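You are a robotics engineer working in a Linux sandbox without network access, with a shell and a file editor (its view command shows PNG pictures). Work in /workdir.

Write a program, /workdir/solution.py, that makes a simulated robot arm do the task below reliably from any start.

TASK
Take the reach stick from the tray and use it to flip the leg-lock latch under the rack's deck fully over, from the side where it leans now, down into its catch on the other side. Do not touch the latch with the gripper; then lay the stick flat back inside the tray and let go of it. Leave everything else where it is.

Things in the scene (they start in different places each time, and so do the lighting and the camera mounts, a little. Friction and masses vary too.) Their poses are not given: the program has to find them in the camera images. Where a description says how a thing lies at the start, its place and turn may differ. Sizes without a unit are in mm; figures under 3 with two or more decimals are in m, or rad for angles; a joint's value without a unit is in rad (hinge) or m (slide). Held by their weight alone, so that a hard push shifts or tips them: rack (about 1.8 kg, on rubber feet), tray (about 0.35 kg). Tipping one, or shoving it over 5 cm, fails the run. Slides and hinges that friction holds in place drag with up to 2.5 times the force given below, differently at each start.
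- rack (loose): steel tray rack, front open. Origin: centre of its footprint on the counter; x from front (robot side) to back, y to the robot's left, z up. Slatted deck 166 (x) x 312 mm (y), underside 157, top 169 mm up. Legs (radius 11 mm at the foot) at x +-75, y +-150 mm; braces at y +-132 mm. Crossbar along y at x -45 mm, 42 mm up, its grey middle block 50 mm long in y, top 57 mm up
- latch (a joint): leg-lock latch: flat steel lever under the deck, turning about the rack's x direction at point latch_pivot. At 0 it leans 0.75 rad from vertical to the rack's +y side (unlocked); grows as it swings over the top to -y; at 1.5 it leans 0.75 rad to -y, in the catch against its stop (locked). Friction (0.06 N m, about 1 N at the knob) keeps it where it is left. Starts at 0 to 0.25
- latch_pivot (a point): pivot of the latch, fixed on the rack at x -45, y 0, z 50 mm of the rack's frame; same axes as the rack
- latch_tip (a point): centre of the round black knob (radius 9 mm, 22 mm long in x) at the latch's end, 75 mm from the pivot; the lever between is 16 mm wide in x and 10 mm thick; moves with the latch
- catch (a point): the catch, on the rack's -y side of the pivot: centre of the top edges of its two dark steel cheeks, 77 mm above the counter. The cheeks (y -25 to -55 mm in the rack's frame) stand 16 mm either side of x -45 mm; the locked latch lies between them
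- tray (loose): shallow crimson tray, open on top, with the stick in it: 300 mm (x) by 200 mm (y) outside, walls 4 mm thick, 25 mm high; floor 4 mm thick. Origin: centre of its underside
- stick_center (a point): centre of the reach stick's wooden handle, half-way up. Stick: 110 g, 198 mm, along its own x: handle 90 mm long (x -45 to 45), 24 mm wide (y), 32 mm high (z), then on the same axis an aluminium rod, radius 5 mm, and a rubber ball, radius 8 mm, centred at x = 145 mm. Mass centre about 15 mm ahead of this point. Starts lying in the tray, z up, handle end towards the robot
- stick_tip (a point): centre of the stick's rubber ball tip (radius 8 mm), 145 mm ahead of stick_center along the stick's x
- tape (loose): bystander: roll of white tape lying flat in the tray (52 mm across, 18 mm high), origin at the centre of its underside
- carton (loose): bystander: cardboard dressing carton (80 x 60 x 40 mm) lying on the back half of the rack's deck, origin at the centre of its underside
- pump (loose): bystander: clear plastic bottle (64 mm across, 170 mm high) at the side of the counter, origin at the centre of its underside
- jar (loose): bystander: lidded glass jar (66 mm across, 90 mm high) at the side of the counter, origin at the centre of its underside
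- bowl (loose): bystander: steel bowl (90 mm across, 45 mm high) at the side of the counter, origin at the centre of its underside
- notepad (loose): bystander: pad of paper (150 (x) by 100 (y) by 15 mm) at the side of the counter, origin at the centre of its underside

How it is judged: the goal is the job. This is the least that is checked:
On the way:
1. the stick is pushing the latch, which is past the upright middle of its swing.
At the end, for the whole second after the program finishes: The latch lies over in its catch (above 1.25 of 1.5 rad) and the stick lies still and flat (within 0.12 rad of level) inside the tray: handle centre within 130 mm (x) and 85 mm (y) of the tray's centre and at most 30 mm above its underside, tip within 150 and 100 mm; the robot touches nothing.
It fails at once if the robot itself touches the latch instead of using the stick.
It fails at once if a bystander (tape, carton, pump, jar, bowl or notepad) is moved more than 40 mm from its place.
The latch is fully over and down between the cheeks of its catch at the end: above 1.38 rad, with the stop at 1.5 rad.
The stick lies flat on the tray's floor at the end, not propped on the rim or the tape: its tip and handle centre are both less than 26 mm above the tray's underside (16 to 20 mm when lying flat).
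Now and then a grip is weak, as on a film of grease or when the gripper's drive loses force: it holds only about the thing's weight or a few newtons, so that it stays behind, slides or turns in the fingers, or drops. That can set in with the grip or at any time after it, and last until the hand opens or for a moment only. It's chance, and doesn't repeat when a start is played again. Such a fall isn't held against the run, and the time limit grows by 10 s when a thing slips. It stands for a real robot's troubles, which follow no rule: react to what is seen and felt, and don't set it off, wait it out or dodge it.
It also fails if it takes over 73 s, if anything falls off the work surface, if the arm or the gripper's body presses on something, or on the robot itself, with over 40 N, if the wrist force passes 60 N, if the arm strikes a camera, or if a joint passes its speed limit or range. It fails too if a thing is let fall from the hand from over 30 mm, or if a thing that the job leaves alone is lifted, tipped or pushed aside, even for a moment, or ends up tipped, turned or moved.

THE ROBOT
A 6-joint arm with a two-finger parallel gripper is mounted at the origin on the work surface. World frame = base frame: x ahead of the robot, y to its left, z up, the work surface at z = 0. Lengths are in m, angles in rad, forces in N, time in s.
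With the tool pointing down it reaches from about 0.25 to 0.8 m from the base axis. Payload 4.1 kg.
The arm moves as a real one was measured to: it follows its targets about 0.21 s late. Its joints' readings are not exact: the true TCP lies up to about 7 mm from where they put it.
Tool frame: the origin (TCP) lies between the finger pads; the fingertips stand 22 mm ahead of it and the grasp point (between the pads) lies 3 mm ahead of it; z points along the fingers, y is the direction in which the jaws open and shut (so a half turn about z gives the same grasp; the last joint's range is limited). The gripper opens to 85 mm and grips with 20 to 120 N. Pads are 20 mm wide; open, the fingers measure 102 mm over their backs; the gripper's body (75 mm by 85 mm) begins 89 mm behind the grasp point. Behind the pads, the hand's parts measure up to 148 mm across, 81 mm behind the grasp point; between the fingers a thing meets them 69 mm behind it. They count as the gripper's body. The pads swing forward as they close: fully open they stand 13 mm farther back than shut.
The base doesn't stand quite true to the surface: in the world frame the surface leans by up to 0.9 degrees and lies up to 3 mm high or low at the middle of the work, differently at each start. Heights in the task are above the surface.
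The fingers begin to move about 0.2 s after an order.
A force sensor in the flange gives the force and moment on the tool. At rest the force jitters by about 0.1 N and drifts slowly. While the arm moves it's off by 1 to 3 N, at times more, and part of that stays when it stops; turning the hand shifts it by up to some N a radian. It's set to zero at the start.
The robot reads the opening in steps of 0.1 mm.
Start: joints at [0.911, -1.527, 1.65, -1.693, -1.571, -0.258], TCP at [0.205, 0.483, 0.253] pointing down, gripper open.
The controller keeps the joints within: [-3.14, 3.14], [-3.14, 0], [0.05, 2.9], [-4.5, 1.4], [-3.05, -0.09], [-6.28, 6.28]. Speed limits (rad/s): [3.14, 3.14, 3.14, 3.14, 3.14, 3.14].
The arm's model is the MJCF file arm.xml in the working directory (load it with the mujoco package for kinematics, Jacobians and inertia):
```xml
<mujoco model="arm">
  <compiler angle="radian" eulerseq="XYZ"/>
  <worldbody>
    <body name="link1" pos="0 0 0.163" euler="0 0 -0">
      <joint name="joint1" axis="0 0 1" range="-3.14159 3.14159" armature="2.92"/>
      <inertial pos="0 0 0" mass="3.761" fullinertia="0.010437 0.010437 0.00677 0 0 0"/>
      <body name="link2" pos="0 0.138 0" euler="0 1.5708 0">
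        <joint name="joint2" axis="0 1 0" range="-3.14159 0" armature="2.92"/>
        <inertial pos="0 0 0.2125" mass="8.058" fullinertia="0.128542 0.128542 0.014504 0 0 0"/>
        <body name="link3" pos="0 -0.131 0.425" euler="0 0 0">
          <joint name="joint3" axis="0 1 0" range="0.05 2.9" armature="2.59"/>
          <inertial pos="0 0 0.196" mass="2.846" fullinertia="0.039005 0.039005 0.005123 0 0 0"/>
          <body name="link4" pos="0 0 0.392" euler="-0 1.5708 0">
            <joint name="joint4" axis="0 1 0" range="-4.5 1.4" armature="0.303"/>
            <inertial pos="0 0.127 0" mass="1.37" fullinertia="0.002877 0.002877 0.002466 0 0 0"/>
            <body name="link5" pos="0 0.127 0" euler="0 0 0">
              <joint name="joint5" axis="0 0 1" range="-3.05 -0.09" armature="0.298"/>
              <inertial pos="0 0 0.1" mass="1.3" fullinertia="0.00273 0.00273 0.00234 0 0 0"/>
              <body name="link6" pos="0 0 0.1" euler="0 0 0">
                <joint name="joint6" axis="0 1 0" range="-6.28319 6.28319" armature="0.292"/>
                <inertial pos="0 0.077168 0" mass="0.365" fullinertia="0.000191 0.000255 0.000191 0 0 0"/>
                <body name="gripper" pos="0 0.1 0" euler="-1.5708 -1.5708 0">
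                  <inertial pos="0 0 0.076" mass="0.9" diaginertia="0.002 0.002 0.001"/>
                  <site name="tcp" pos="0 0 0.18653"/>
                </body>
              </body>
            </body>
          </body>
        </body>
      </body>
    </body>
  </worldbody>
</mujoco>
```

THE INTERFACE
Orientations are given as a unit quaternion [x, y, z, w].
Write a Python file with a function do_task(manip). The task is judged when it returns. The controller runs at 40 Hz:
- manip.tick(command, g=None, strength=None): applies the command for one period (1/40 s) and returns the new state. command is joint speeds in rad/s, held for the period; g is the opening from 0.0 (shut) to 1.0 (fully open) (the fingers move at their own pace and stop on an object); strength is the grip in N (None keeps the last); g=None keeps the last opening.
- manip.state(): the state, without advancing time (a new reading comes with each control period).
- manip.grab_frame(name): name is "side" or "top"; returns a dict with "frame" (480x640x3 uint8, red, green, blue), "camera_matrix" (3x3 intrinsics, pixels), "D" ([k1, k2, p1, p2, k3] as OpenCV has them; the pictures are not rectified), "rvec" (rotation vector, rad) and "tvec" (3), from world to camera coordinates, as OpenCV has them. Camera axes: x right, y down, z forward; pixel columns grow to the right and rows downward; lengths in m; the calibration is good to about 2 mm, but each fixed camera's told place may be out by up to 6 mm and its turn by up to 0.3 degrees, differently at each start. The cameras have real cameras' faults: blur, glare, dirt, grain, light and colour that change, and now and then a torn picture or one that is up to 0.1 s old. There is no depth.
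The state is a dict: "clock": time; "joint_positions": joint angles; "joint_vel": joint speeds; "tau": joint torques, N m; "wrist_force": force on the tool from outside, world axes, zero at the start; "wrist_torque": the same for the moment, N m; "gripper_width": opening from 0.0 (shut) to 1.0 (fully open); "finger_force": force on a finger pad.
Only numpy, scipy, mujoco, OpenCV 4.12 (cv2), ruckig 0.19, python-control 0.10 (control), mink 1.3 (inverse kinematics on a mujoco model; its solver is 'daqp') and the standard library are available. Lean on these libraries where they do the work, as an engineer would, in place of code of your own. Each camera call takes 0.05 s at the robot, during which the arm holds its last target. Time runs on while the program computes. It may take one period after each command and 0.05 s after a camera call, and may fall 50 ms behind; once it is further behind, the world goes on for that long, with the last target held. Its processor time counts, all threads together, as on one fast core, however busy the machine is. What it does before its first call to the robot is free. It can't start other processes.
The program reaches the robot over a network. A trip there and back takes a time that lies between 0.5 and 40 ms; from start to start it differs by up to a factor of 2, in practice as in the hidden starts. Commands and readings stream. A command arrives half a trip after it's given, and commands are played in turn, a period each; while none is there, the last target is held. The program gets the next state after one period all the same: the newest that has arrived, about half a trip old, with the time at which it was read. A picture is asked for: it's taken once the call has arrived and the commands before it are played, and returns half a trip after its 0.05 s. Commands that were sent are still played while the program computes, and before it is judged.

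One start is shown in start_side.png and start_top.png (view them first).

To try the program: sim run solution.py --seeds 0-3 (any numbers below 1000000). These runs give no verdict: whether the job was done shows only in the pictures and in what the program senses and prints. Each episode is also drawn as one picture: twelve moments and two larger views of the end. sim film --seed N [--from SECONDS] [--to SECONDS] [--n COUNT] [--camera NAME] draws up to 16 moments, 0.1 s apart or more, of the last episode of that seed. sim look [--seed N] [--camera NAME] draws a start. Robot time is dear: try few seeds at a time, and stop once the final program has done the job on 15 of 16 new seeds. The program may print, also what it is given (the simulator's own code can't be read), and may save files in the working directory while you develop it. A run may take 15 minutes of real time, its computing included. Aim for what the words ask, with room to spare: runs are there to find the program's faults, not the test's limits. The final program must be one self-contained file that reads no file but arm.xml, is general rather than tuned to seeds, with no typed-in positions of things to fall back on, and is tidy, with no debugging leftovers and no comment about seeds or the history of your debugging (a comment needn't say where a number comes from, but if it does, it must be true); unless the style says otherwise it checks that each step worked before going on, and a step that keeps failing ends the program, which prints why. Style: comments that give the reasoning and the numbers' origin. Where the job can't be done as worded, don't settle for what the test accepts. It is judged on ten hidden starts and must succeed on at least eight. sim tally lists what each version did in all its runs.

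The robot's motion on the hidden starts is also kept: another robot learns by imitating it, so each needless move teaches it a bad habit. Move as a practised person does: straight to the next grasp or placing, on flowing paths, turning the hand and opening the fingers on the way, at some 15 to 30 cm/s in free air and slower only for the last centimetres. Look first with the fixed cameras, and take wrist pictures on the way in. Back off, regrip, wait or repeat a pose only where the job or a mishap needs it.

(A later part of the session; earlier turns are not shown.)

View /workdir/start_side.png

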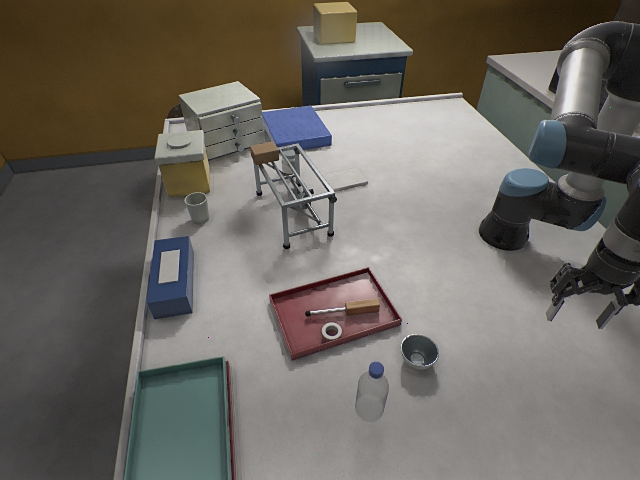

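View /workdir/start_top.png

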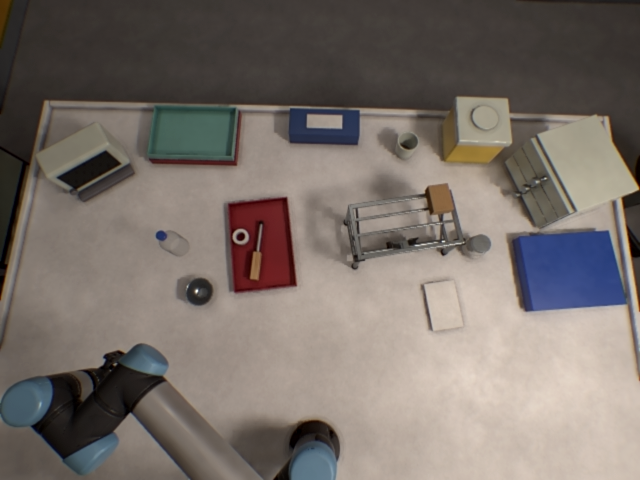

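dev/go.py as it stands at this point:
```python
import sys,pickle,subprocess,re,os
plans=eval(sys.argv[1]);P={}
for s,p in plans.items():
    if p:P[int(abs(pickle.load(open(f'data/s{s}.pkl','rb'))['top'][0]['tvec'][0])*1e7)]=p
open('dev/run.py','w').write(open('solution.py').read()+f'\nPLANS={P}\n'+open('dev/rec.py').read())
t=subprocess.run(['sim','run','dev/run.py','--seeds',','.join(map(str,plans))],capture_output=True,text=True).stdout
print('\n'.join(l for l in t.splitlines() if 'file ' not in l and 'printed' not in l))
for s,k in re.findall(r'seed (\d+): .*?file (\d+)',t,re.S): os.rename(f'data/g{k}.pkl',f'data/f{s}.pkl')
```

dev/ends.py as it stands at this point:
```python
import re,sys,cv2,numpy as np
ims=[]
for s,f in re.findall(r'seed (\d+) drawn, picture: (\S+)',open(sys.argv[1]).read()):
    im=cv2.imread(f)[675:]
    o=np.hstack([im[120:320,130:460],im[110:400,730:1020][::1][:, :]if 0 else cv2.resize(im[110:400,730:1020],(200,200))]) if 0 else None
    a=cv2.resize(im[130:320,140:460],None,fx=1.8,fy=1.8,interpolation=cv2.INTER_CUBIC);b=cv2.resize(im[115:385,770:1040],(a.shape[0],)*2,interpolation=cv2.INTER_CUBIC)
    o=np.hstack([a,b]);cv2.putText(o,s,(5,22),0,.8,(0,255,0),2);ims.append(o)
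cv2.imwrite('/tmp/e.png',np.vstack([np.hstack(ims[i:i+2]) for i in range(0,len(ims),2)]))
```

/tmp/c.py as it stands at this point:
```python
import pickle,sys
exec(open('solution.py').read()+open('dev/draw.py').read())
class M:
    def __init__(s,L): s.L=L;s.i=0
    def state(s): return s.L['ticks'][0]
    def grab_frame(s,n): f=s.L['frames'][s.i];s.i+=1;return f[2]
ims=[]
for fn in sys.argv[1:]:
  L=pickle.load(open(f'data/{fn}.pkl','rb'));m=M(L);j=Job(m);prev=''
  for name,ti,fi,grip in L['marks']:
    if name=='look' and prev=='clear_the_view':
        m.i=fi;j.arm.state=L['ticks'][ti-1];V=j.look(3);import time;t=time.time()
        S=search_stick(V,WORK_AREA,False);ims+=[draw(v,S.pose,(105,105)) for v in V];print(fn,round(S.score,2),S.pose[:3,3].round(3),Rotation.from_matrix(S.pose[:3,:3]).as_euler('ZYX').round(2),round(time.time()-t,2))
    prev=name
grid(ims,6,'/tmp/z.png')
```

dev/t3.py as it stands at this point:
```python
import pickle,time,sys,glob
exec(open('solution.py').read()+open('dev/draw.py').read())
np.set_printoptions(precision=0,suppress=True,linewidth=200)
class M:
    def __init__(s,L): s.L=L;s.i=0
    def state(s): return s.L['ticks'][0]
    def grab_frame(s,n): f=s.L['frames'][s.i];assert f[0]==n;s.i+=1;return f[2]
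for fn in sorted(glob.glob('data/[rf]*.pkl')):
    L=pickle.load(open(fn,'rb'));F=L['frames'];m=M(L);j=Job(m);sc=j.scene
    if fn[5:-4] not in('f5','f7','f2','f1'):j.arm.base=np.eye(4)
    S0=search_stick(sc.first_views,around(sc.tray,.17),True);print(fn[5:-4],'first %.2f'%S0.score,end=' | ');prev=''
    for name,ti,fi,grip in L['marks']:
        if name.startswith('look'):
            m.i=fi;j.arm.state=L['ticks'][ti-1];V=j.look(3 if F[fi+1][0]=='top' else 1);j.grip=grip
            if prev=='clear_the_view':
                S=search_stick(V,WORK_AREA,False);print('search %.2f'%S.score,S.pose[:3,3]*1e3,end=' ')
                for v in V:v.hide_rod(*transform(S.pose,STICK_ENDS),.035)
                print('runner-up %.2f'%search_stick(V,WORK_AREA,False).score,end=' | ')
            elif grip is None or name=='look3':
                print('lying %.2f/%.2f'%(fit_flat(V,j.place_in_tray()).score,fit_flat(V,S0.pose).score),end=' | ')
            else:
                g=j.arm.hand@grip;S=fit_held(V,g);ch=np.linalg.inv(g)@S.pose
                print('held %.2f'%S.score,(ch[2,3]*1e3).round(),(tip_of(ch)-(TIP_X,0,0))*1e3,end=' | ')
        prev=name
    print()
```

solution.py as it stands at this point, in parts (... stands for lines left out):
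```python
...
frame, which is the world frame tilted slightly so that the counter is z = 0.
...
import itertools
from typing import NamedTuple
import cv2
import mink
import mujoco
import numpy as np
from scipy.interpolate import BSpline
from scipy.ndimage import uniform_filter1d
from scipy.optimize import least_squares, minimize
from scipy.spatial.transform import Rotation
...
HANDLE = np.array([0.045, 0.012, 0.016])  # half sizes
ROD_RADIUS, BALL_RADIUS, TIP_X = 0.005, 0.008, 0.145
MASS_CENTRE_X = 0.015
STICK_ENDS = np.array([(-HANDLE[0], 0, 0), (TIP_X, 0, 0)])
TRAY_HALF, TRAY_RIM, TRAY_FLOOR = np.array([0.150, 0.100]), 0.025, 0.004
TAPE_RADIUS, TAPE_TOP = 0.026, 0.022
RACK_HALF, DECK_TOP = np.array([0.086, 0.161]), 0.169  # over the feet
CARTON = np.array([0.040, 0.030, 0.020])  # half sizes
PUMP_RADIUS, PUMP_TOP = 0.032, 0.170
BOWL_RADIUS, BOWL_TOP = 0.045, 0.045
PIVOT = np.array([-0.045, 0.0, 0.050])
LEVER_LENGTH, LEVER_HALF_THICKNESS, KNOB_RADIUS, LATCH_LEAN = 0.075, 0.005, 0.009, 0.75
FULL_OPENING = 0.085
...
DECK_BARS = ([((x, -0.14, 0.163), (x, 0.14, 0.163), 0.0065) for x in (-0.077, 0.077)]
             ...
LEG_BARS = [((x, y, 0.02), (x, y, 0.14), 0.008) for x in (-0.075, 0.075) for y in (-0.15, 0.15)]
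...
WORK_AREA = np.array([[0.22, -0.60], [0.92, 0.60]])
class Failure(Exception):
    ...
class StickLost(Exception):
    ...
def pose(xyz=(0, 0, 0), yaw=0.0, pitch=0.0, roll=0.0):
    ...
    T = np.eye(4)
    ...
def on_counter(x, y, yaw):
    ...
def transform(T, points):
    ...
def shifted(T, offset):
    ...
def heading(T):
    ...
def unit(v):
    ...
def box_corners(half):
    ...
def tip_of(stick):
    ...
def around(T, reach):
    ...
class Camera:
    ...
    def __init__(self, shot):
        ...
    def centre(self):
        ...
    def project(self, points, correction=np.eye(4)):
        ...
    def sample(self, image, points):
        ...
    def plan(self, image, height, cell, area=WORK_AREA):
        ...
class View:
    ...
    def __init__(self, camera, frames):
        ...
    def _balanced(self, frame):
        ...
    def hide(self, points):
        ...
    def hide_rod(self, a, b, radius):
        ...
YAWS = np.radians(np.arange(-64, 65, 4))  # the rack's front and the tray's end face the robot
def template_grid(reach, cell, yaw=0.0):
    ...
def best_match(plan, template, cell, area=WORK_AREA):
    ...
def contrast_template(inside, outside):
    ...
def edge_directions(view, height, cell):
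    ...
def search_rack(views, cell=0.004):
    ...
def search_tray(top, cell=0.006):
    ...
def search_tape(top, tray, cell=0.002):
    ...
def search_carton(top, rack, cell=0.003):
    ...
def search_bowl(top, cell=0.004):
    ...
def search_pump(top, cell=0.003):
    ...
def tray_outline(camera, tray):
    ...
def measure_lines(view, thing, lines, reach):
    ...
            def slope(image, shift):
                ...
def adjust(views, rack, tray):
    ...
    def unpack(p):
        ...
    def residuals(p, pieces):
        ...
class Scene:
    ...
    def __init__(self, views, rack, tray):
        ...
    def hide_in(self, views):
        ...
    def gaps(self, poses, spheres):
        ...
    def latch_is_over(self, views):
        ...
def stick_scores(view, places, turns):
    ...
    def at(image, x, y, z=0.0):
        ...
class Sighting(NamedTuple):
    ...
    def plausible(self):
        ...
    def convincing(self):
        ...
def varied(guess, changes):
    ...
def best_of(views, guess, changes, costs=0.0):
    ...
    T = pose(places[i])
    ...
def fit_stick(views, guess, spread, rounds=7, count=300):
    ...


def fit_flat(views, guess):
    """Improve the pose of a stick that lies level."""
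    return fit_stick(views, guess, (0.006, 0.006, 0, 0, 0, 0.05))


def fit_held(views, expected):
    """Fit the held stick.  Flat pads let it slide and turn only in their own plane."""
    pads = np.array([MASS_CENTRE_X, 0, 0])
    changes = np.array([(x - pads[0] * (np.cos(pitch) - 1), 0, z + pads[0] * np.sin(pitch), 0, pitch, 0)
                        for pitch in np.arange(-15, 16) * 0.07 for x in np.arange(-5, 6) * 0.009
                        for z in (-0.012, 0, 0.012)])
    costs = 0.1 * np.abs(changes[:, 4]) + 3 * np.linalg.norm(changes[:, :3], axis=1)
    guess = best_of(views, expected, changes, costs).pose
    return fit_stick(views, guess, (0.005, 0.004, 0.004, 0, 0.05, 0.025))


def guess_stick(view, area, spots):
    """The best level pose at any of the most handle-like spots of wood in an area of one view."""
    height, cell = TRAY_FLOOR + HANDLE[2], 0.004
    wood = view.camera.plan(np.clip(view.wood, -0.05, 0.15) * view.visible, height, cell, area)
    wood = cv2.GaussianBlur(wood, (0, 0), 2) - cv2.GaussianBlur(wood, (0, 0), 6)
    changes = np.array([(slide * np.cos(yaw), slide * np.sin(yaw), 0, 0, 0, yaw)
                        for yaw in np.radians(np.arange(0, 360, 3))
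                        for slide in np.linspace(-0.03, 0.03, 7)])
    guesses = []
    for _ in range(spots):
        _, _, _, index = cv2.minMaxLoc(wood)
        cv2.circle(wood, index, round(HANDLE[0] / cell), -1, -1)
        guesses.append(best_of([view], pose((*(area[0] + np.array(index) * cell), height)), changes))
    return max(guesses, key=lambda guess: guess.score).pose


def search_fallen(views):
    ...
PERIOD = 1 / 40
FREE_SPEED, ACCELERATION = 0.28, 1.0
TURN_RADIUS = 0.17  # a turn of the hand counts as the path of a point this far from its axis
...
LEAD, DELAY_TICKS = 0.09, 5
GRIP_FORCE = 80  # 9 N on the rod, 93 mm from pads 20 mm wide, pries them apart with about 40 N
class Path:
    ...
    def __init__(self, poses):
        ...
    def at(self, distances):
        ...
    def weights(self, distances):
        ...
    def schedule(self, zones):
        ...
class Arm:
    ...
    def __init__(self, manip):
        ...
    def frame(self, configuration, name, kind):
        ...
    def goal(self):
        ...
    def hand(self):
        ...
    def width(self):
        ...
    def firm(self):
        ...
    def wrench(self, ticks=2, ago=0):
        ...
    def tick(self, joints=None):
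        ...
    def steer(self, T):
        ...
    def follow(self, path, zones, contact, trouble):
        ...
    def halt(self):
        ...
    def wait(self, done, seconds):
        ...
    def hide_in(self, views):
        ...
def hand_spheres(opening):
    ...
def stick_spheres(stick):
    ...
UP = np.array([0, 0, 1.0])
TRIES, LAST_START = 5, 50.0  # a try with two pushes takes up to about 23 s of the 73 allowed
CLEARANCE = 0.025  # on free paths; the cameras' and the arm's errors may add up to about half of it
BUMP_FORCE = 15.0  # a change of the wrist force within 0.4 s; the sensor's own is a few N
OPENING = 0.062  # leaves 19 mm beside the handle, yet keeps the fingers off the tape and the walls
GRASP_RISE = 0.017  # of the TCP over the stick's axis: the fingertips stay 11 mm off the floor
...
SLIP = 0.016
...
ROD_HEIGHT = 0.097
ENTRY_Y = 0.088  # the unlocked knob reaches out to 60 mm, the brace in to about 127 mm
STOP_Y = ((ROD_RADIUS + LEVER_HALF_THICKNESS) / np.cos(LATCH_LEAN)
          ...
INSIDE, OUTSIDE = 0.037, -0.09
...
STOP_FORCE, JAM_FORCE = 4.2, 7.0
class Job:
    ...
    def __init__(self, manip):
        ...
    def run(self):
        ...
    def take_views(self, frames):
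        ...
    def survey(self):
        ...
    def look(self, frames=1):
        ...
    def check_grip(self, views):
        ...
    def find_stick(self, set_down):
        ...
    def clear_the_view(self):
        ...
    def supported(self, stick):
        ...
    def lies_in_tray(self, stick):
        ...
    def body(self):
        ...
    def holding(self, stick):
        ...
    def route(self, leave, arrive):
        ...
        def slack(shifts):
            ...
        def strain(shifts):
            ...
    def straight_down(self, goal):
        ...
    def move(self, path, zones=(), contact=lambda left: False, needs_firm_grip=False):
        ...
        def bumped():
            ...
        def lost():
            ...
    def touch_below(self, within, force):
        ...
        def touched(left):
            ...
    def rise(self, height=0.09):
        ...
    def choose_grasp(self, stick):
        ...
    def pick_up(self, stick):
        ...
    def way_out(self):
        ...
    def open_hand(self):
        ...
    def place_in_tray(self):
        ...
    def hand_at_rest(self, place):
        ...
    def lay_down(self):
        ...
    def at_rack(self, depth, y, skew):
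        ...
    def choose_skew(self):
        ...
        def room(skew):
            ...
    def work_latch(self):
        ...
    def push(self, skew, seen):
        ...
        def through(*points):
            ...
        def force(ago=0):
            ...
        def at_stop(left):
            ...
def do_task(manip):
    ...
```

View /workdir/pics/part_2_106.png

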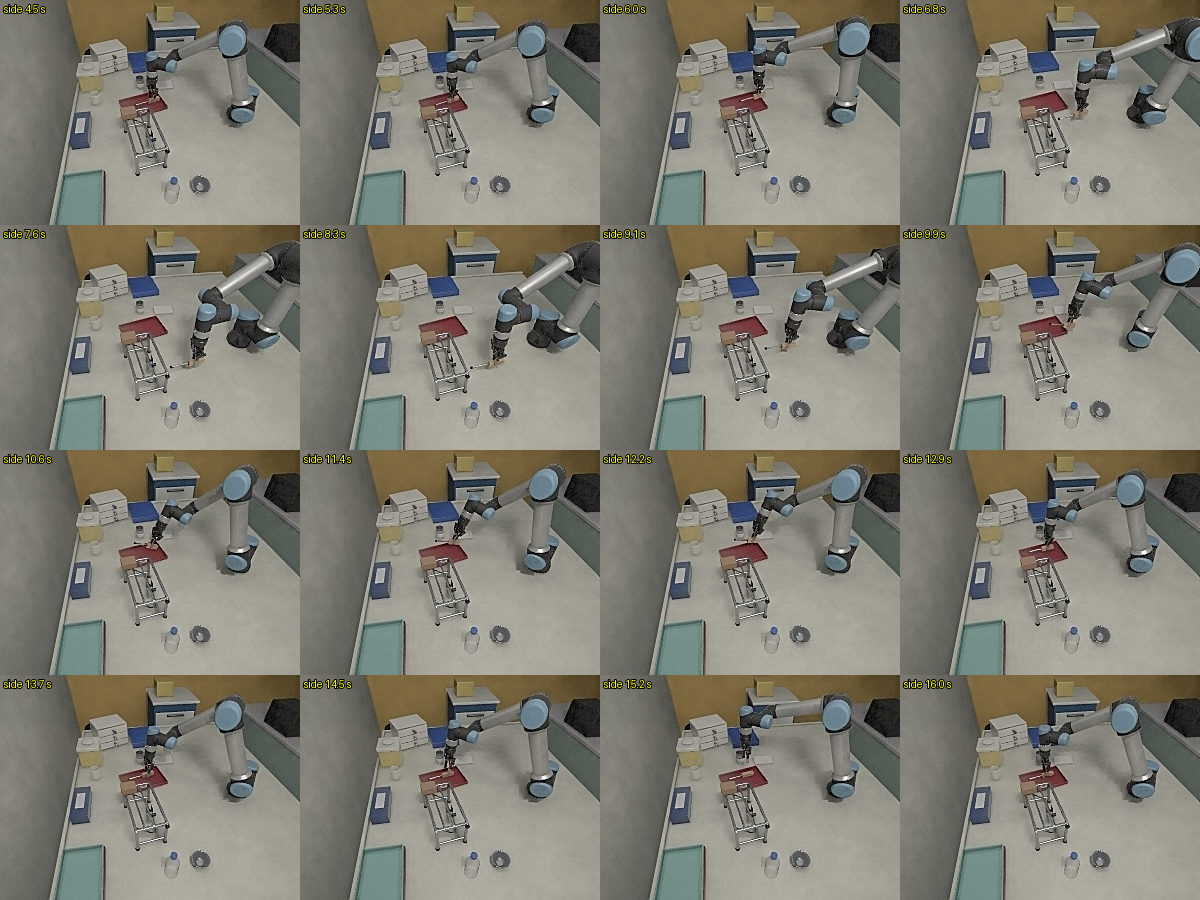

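```bash
cd /workdir; python dev/go.py "{106:None}"; cat > /tmp/c.py <<'E'
import pickle,sys
exec(open('solution.py').read()+open('dev/draw.py').read())
class M:
    def __init__(s,L): s.L=L;s.i=0
    def state(s): return s.L['ticks'][0]
    def grab_frame(s,n): f=s.L['frames'][s.i];s.i+=1;return f[2]
ims=[]
L=pickle.load(open('data/f106.pkl','rb'));F=L['frames'];m=M(L);j=Job(m)
for name,ti,fi,grip in L['marks']:
    if name!='look' or grip is None:continue
    m.i=fi;j.arm.state=L['ticks'][ti-1];V=j.look(3 if F[fi+1][0]=='top' else 1);g=j.arm.hand@grip
    S=fit_held(V,g);S2=fit_stick(V,g,(0.005, 0.004, 0.004, 0, 0.05, 0.025));print(round(S.score,2),round(S2.score,2),(tip_of(np.linalg.inv(g)@S2.pose)*1e3).round());ims+=[draw(v,S.pose,(105,105),extra=[(g,(255,0,0))]) for v in V]
grid(ims,6,'/tmp/z.png')
E
python /tmp/c.py
```

View /tmp/z.png

```text
seed 106: ran (29.08 s, 0.88 s of it while the program computed)
  peaks (forces smoothed over 0.04 s; joint_speed as a share of its limit): {'wrist_N': 30.33, 'joint_speed': 0.3}
    plan None
       fit_flat 0.80 [0. 0. 0.] [0. 1. 0.]
       fit_held 0.38 [34. -1.  4.] [ 18.   3. -62.]
       fit_held 0.38 [34. -1.  3.] [ 18.   2. -62.]
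    The stick has slipped in the fingers.
    Laying the stick down to take it afresh.
       work_latch False t=7.8
    The stick met something on its way to the tray.
       fit_held 0.65 [-35.   1.   1.] [-38.  -4.  30.]
       fit_held 0.80 [-33.  -2. -13.] [-39.  -4.  30.]
    The stick has slipped in the fingers.
       laid t=14.0
       fit_flat 0.74 [ 4. -6.  0.] [ 4. -6.  0.]
       fit_held 0.61 [ 1. -3.  3.] [ 1. -5. -0.]
       push True t=23.3
       fit_held 0.55 [ 3. -1.  6.] [ 3. -5. -0.]
       work_latch True t=23.3
       laid t=26.7
       fit_flat 0.70 [ 0. -5.  0.] [ 0. -5.  0.]
    Done: the latch is in its catch and the stick lies in the tray.
seed 106 drawn, picture: /workdir/pics/film_56_106.png
1 run
0.38 0.65 [149.  -6.  -0.]
0.38 0.65 [149.  -6.  -0.]
0.65 0.06 [146. -10. -13.]
0.8 0.05 [146. -10. -13.]
0.61 0.61 [146.  -5.  -0.]
0.55 0.57 [148.  -4.   1.]
```

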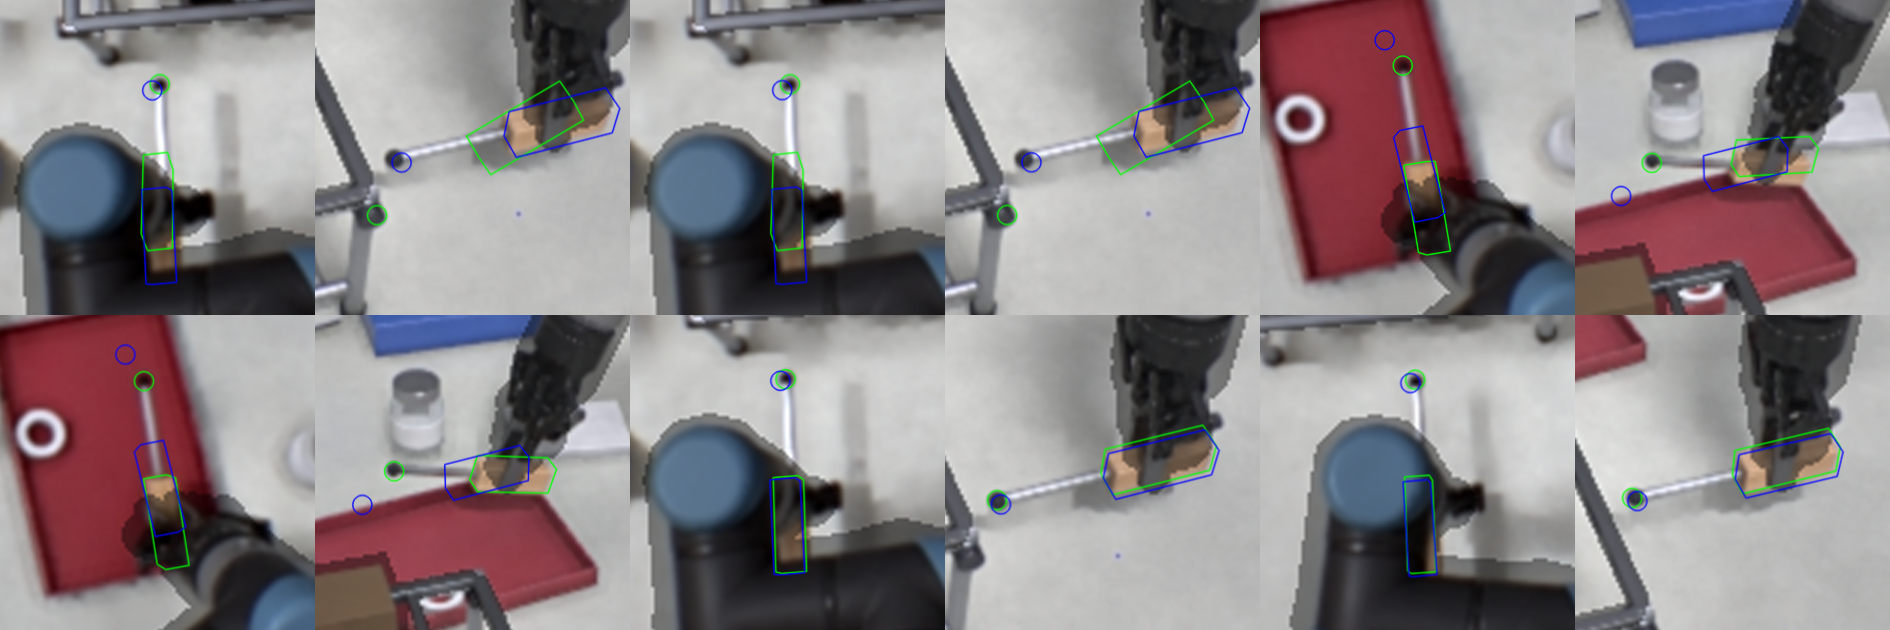

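```bash
cd /workdir; python - <<'E'
s=open('solution.py').read()
a=s.index('def fit_held');b=s.index('def guess_stick')
s=s[:a]+'''def fit_held(views, expected):
    """Fit the held stick near its expected pose, or elsewhere if that is clearly better."""
    spread = (0.005, 0.005, 0.004, 0, 0.05, 0.025)
    near = fit_stick(views, expected, spread)
    if near.score > 0.55:  # too good for a partial match
        return near
    # Flat pads let it slide and turn only in their own plane; sideways is the cameras' error.
    changes = np.array([(x + MASS_CENTRE_X * (1 - np.cos(pitch)), y, z + MASS_CENTRE_X * np.sin(pitch), 0, pitch, 0)
                        for pitch in np.arange(-15, 16) * 0.07 for x in np.arange(-5, 6) * 0.009
                        for y in (-0.005, 0, 0.005) for z in (-0.012, 0)])
    costs = 0.1 * np.abs(changes[:, 4]) + 3 * np.linalg.norm(changes[:, :3], axis=1)
    far = fit_stick(views, best_of(views, expected, changes, costs).pose, spread)
    return far if far.score > near.score + 0.08 else near


'''.replace('''    changes = np.array([(x + MASS_CENTRE_X * (1 - np.cos(pitch)), y, z + MASS_CENTRE_X * np.sin(pitch), 0, pitch, 0)
''','''    pads = MASS_CENTRE_X
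    changes = np.array([(x + pads * (1 - np.cos(pitch)), y, z + pads * np.sin(pitch), 0, pitch, 0)
''')+s[b:]
open('solution.py','w').write(s)
E
cat > dev/t5.py <<'E'
import pickle,time,sys,glob
exec(open('solution.py').read())
np.set_printoptions(precision=0,suppress=True,linewidth=200)
class M:
    def __init__(s,L): s.L=L;s.i=0
    def state(s): return s.L['ticks'][0]
    def grab_frame(s,n): f=s.L['frames'][s.i];s.i+=1;return f[2]
rng=np.random.default_rng(1);bad=n=miss=m2=0
for fn in sorted(glob.glob('data/[rf]*.pkl')):
    L=pickle.load(open(fn,'rb'));F=L['frames'];m=M(L);j=Job(m)
    if fn[5]=='r' or fn[5:-4] in('f10','f12','f3','f6','f8','f9'):j.arm.base=np.eye(4)
    print(fn[5:-4],end=' ')
    for name,ti,fi,grip in L['marks']:
        if not name.startswith('look') or grip is None or name=='look3':continue
        m.i=fi;j.arm.state=L['ticks'][ti-1];V=j.look(3 if F[fi+1][0]=='top' else 1)
        g=j.arm.hand@grip;S=fit_held(V,g);ch=np.linalg.inv(g)@S.pose;d=(tip_of(ch)-(TIP_X,0,0))*1e3
        print('%.2f'%S.score,d,end=' | ')
        if S.score>.15 and np.hypot(d[0],d[2])<10:
            for k in range(3):  # extra calibration error must not look like a slip; a wrong belief must
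                g2=shifted(g,rng.normal(0,.003,3));S2=fit_held(V,g2);n+=1;bad+=np.linalg.norm(tip_of(S2.pose)-tip_of(S.pose))>.012
                g3=g@pose((rng.uniform(-.02,.02),0,rng.uniform(0,.01)),0,rng.choice([-1,1])*rng.uniform(.25,.6));S3=fit_held(V,g3)
                miss+=np.linalg.norm(tip_of(S3.pose)-tip_of(S.pose))>.012;m2+=not S3.convincing
    print()
print(n,'trials; wrong with extra calibration error',bad,'; wrong with made-up slip',miss,'unconvincing',m2)
E
python dev/t5.py
```

```text
f0 0.57 [ 1. -4.  3.] | 0.64 [ 0. -2.  4.] | 
f1 0.35 [3. 3. 0.] | 0.20 [2. 4. 2.] | 
f10 0.67 [-9.  1. 38.] | 0.65 [-9.  0. 38.] | 0.63 [-2. -0.  1.] | 0.58 [-3. -0. -5.] | 
f106 0.65 [ 4. -6. -0.] | 0.65 [ 4. -6. -0.] | 0.80 [-40.  -4.  30.] | 0.82 [-40.  -4.  30.] | 0.61 [ 1. -5.  0.] | 0.57 [ 3. -4.  1.] | 
f11 0.23 [ 2. -2. -2.] | 0.41 [ 1. -2. -3.] | 0.57 [ 0. -2. -1.] | 
f12 0.49 [-12.   1. -25.] | 0.53 [-14.   2. -26.] | 0.59 [ 0.  4. -2.] | 0.56 [-1.  5. -3.] | 
f13 0.59 [-1. -1. -1.] | 0.59 [ 0. -2.  4.] | 
f2 0.65 [-2.  2. -4.] | 0.67 [ 2.  2. -2.] | 0.61 [ 1.  2. -1.] | 
f3 0.54 [ 1. -2. -7.] | 0.58 [ 1. -1. -4.] | 
f4 0.73 [-1. -4.  1.] | 0.71 [-1. -3. -0.] | 0.71 [-1. -4. -2.] | 
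f5 0.72 [-0. -6.  1.] | 0.64 [ 3. -3.  1.] | 0.63 [ 3. -4.  3.] | 
f6 0.60 [ -1.   3. -16.] | 0.63 [ -1.   1. -15.] | 0.66 [-1. -1. -2.] | 0.72 [-1. -0. -2.] | 
f7 0.47 [ 0. -2. -1.] | 0.61 [ 3. -5. -6.] | 0.66 [ 3. -7. -6.] | 
f8 -0.00 [-10.  -6.  20.] | 0.07 [-10.   4.  31.] | 0.56 [-2. -5. -4.] | 0.63 [-3. -4. -2.] | 
f9 0.60 [-1.  1. -1.] | 0.66 [-1.  1.  0.] | 0.47 [ 1.  0. -3.] | 
r0 0.54 [ 1. -4. -0.] | 0.62 [ 1. -3.  2.] | 
r1 0.49 [ 3.  5. -4.] | 0.49 [ 2.  6. -0.] | 
r11 0.32 [ 2. -2. -1.] | 0.57 [2. 1. 3.] | 
r12 0.42 [ 2.  3. -2.] | 0.39 [ 1.  3. -5.] | 
r14 0.57 [ 0. -0. -1.] | 0.61 [ 0.  0. -2.] | 
r15 0.45 [ 1. -2. -2.] | 0.45 [-0.  2.  2.] | 
r16 0.44 [-1. -5. -1.] | 0.35 [ 0. -4. -1.] | 
r17 0.67 [-0. -3.  1.] | 0.69 [-2. -2.  2.] | 
r2 0.66 [-1.  3. -2.] | 0.61 [-1.  4. -1.] | 
r3 0.46 [-4. -2. -4.] | 0.52 [-3. -1. -2.] | 
r4 0.72 [-2. -4.  1.] | 0.70 [-2. -2. -5.] | 
r5 0.75 [  0.  -4. -12.] | 0.78 [-1. -5. -8.] | 
r7 0.62 [ 4. -2. -8.] | 0.71 [  3.  -6. -11.] | 
186 trials; wrong with extra calibration error 0 ; wrong with made-up slip 2 unconvincing 6
```

```bash
cd /workdir; md5sum solution.py; sim run solution.py --seeds 200-207 | tee /tmp/o1.txt | grep -v "printed\|drawn"; python dev/ends.py /tmp/o1.txt
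```

View /tmp/e.png

```text
9588cc0de8218ddd4ba562306e353cbc  solution.py
seed 200: ran (14.15 s, 0.28 s of it while the program computed)
  peaks (forces smoothed over 0.04 s; joint_speed as a share of its limit): {'wrist_N': 12.79, 'joint_speed': 0.21}
    Done: the latch is in its catch and the stick lies in the tray.
seed 201: ran (14.66 s, 0.34 s of it while the program computed)
  peaks (forces smoothed over 0.04 s; joint_speed as a share of its limit): {'wrist_N': 17.21, 'joint_speed': 0.22}
    Done: the latch is in its catch and the stick lies in the tray.
seed 202: ran (15.72 s, 0.33 s of it while the program computed)
  peaks (forces smoothed over 0.04 s; joint_speed as a share of its limit): {'wrist_N': 20.11, 'joint_speed': 0.26}
    Done: the latch is in its catch and the stick lies in the tray.
seed 203: ran (15.72 s, 0.34 s of it while the program computed)
  peaks (forces smoothed over 0.04 s; joint_speed as a share of its limit): {'wrist_N': 14.61, 'joint_speed': 0.31}
    Done: the latch is in its catch and the stick lies in the tray.
seed 204: ran (14.47 s, 0.31 s of it while the program computed)
  peaks (forces smoothed over 0.04 s; joint_speed as a share of its limit): {'wrist_N': 17.03, 'joint_speed': 0.4}
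    Done: the latch is in its catch and the stick lies in the tray.
seed 205: ran (14.4 s, 0.38 s of it while the program computed)
  peaks (forces smoothed over 0.04 s; joint_speed as a share of its limit): {'wrist_N': 15.46, 'joint_speed': 0.37}
    Done: the latch is in its catch and the stick lies in the tray.
seed 206: ran (15.53 s, 0.4 s of it while the program computed)
  peaks (forces smoothed over 0.04 s; joint_speed as a share of its limit): {'wrist_N': 11.98, 'joint_speed': 0.25}
    Done: the latch is in its catch and the stick lies in the tray.
seed 207: ran (16.72 s, 0.47 s of it while the program computed)
  peaks (forces smoothed over 0.04 s; joint_speed as a share of its limit): {'wrist_N': 11.87, 'joint_speed': 0.43}
    Done: the latch is in its catch and the stick lies in the tray.
8 run
```

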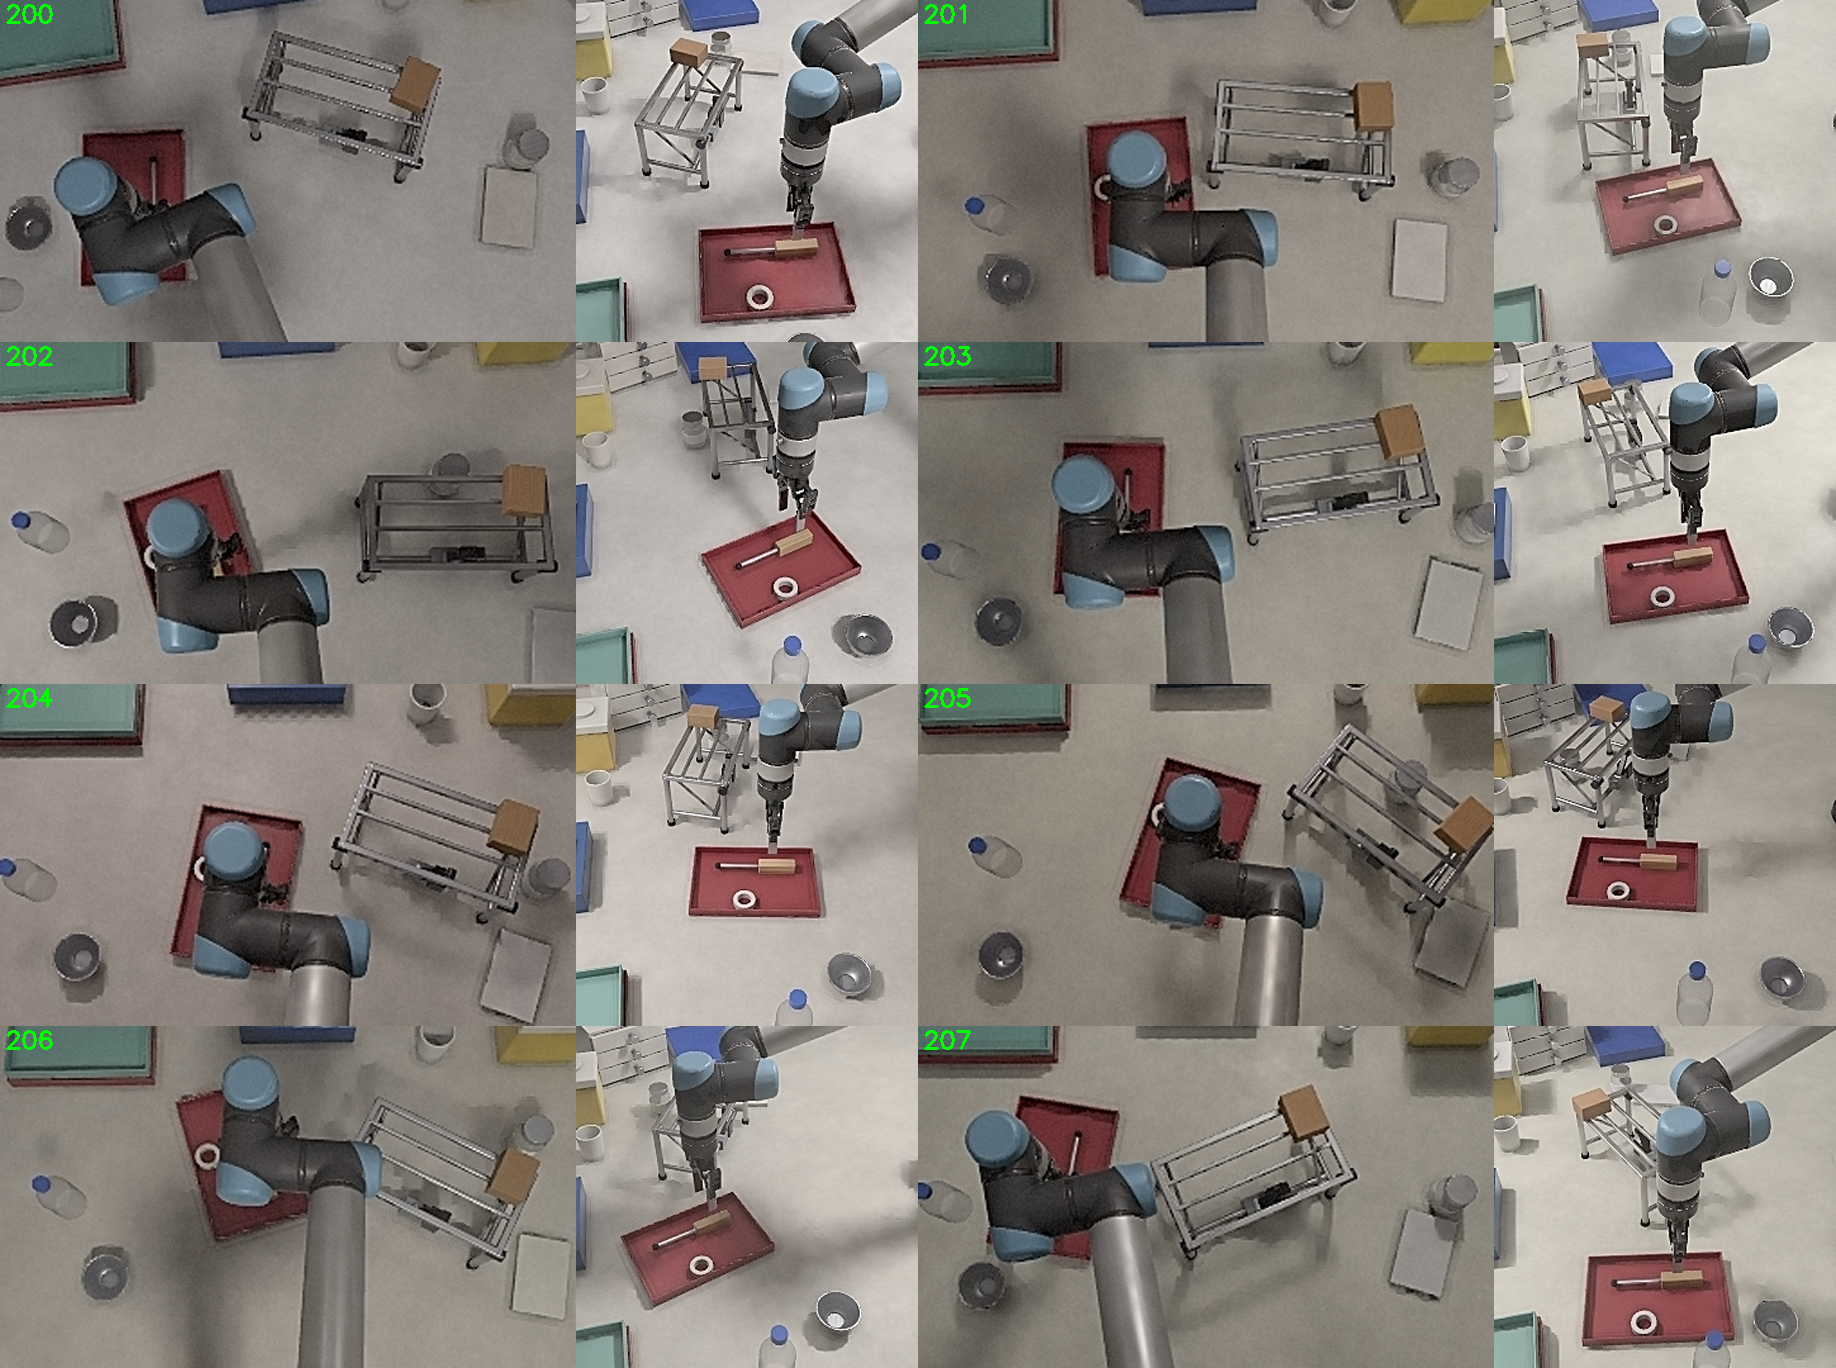

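```bash
cd /workdir; sim run solution.py --seeds 208-215 | tee /tmp/o2.txt | grep -v "printed\|drawn"; python dev/ends.py /tmp/o2.txt; sim tally; md5sum solution.py
```

View /tmp/e.png

```text
seed 208: ran (16.35 s, 0.35 s of it while the program computed)
  peaks (forces smoothed over 0.04 s; joint_speed as a share of its limit): {'wrist_N': 11.14, 'joint_speed': 0.27}
    Done: the latch is in its catch and the stick lies in the tray.
seed 209: ran (17.88 s, 0.33 s of it while the program computed)
  peaks (forces smoothed over 0.04 s; joint_speed as a share of its limit): {'wrist_N': 14.96, 'joint_speed': 0.27}
    Done: the latch is in its catch and the stick lies in the tray.
seed 210: ran (19.9 s, 0.35 s of it while the program computed)
  peaks (forces smoothed over 0.04 s; joint_speed as a share of its limit): {'wrist_N': 16.93, 'joint_speed': 0.23}
    The stick has slipped in the fingers.
    Laying the stick down to take it afresh.
    The stick met something on its way to the tray.
    The fingers are empty; looking for the stick.
    Done: the latch is in its catch and the stick lies in the tray.
seed 211: ran (18.16 s, 0.43 s of it while the program computed)
  peaks (forces smoothed over 0.04 s; joint_speed as a share of its limit): {'wrist_N': 13.23, 'joint_speed': 0.26}
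    Done: the latch is in its catch and the stick lies in the tray.
seed 212: ran (16.44 s, 0.38 s of it while the program computed)
  peaks (forces smoothed over 0.04 s; joint_speed as a share of its limit): {'wrist_N': 11.63, 'joint_speed': 0.22}
    Done: the latch is in its catch and the stick lies in the tray.
seed 213: ran (16.42 s, 0.32 s of it while the program computed)
  peaks (forces smoothed over 0.04 s; joint_speed as a share of its limit): {'wrist_N': 15.5, 'joint_speed': 0.38}
    Done: the latch is in its catch and the stick lies in the tray.
seed 214: ran (17.01 s, 0.51 s of it while the program computed)
  peaks (forces smoothed over 0.04 s; joint_speed as a share of its limit): {'wrist_N': 13.86, 'joint_speed': 0.4}
    Done: the latch is in its catch and the stick lies in the tray.
seed 215: ran (17.07 s, 0.6 s of it while the program computed)
  peaks (forces smoothed over 0.04 s; joint_speed as a share of its limit): {'wrist_N': 22.11, 'joint_speed': 0.31}
    Done: the latch is in its catch and the stick lies in the tray.
8 run
versions 1-2: 14 runs
version 3, dev/dyn.py: 1 runs, on seeds 0; peak wrist force 1 N, highest fall 0 mm, largest shift of a thing to be left alone 0 mm
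version 4, dev/run.py: 2 runs, on seeds 2-3; peak wrist force 22 N, highest fall 0 mm, largest shift of a thing to be left alone 0 mm
version 5, dev/run.py: 4 runs, on seeds 0-1,7,11; peak wrist force 17 N, highest fall 0 mm, largest shift of a thing to be left alone 0 mm
version 6, dev/run.py: 8 runs, on seeds 4-5,7,12,14-17; peak wrist force 24 N, highest fall 0 mm, largest shift of a thing to be left alone 0 mm
version 7, dev/run.py: 4 runs, on seeds 6,8-10; peak wrist force 19 N, highest fall 62 mm, largest shift of a thing to be left alone 0 mm
version 8, dev/run.py: 4 runs, on seeds 3,5,12-13; peak wrist force 60 N, highest fall 64 mm, largest shift of a thing to be left alone 1 mm
version 9, dev/run.py: 4 runs, on seeds 1-2,5,7; peak wrist force 11 N, highest fall 56 mm, largest shift of a thing to be left alone 1 mm
version 10, dev/run.py: 4 runs, on seeds 0-1,4,11; peak wrist force 23 N, highest fall 68 mm, largest shift of a thing to be left alone 0 mm
version 11, dev/run.py: 2 runs, on seeds 0,13; peak wrist force 17 N, highest fall 50 mm, largest shift of a thing to be left alone 0 mm
version 12, solution.py: 8 runs, on seeds 100-107; peak wrist force 31 N, highest fall 0 mm, largest shift of a thing to be left alone 1 mm
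version 13, dev/run.py: 1 runs, on seeds 106; peak wrist force 30 N, highest fall 0 mm, largest shift of a thing to be left alone 1 mm
version 14, solution.py as it stands: 16 runs, on seeds 200-215; peak wrist force 22 N, highest fall 0 mm, largest shift of a thing to be left alone 0 mm
9588cc0de8218ddd4ba562306e353cbc  solution.py
```

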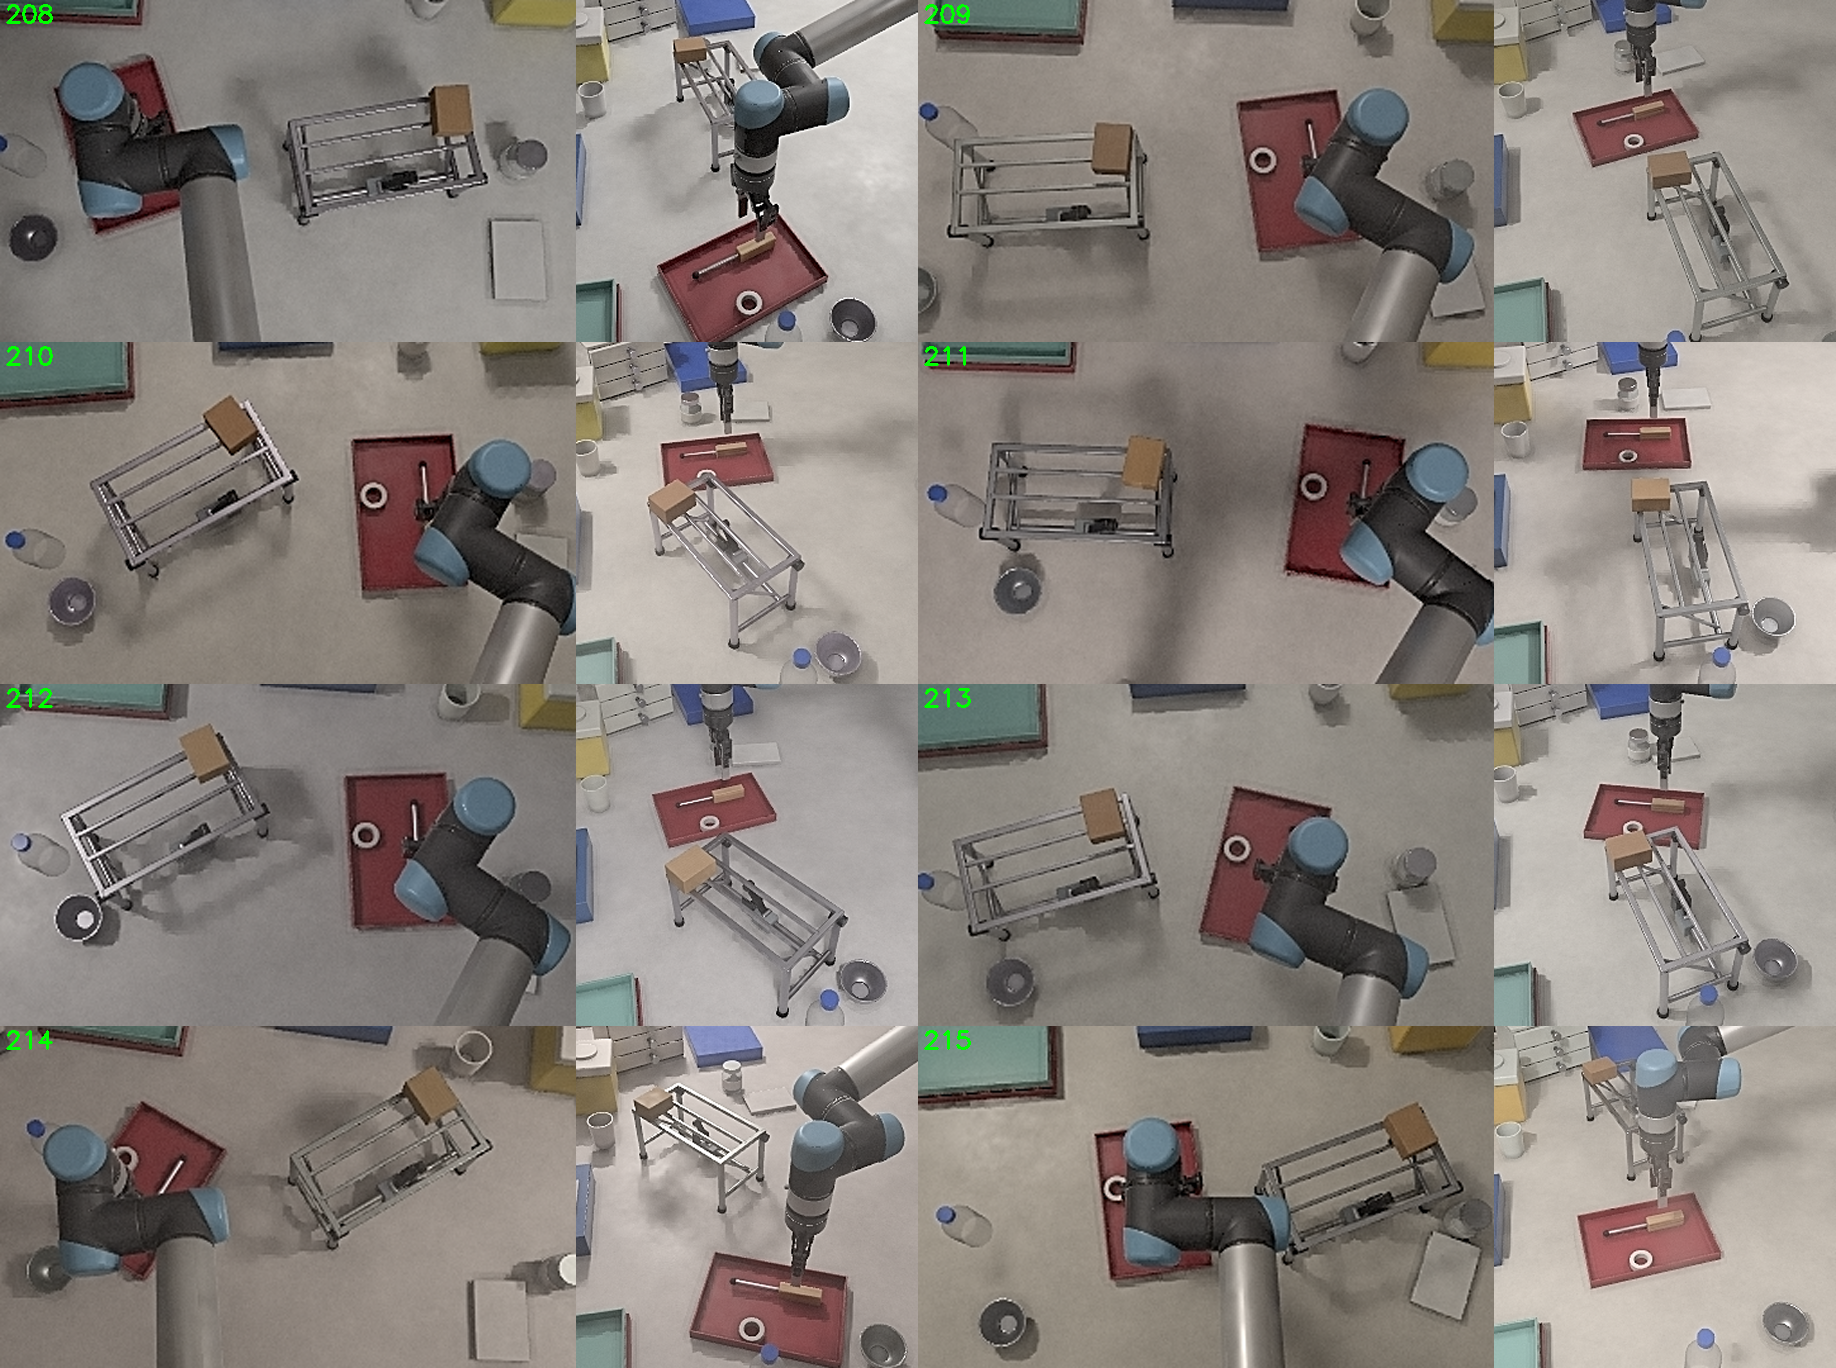

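```bash
cd /workdir; sim film --seed 210 --from 4.6 --to 10.6 --n 16; cp pics/$(ls -t pics | head -1) /tmp/f.png
```

View /tmp/f.png

```text
picture: /workdir/pics/part_3_210.png
```

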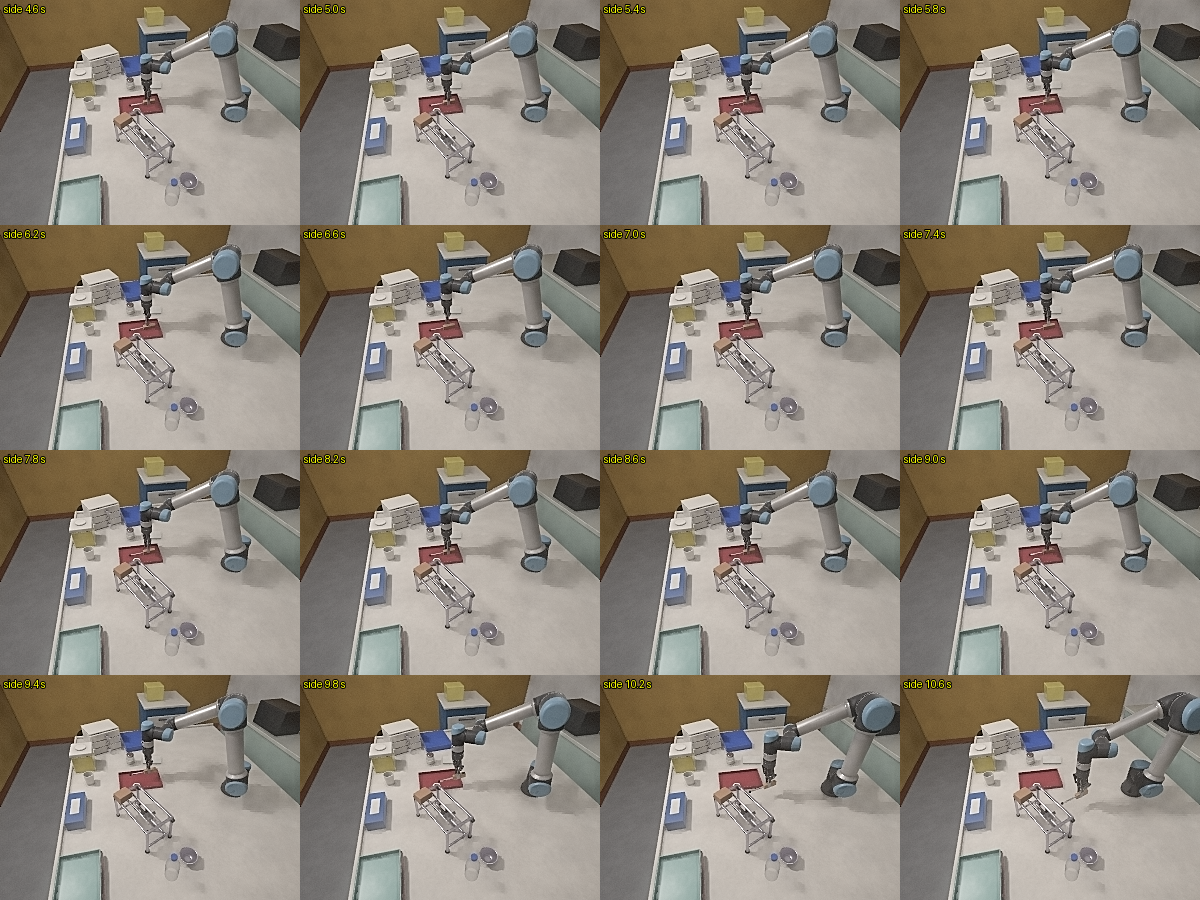

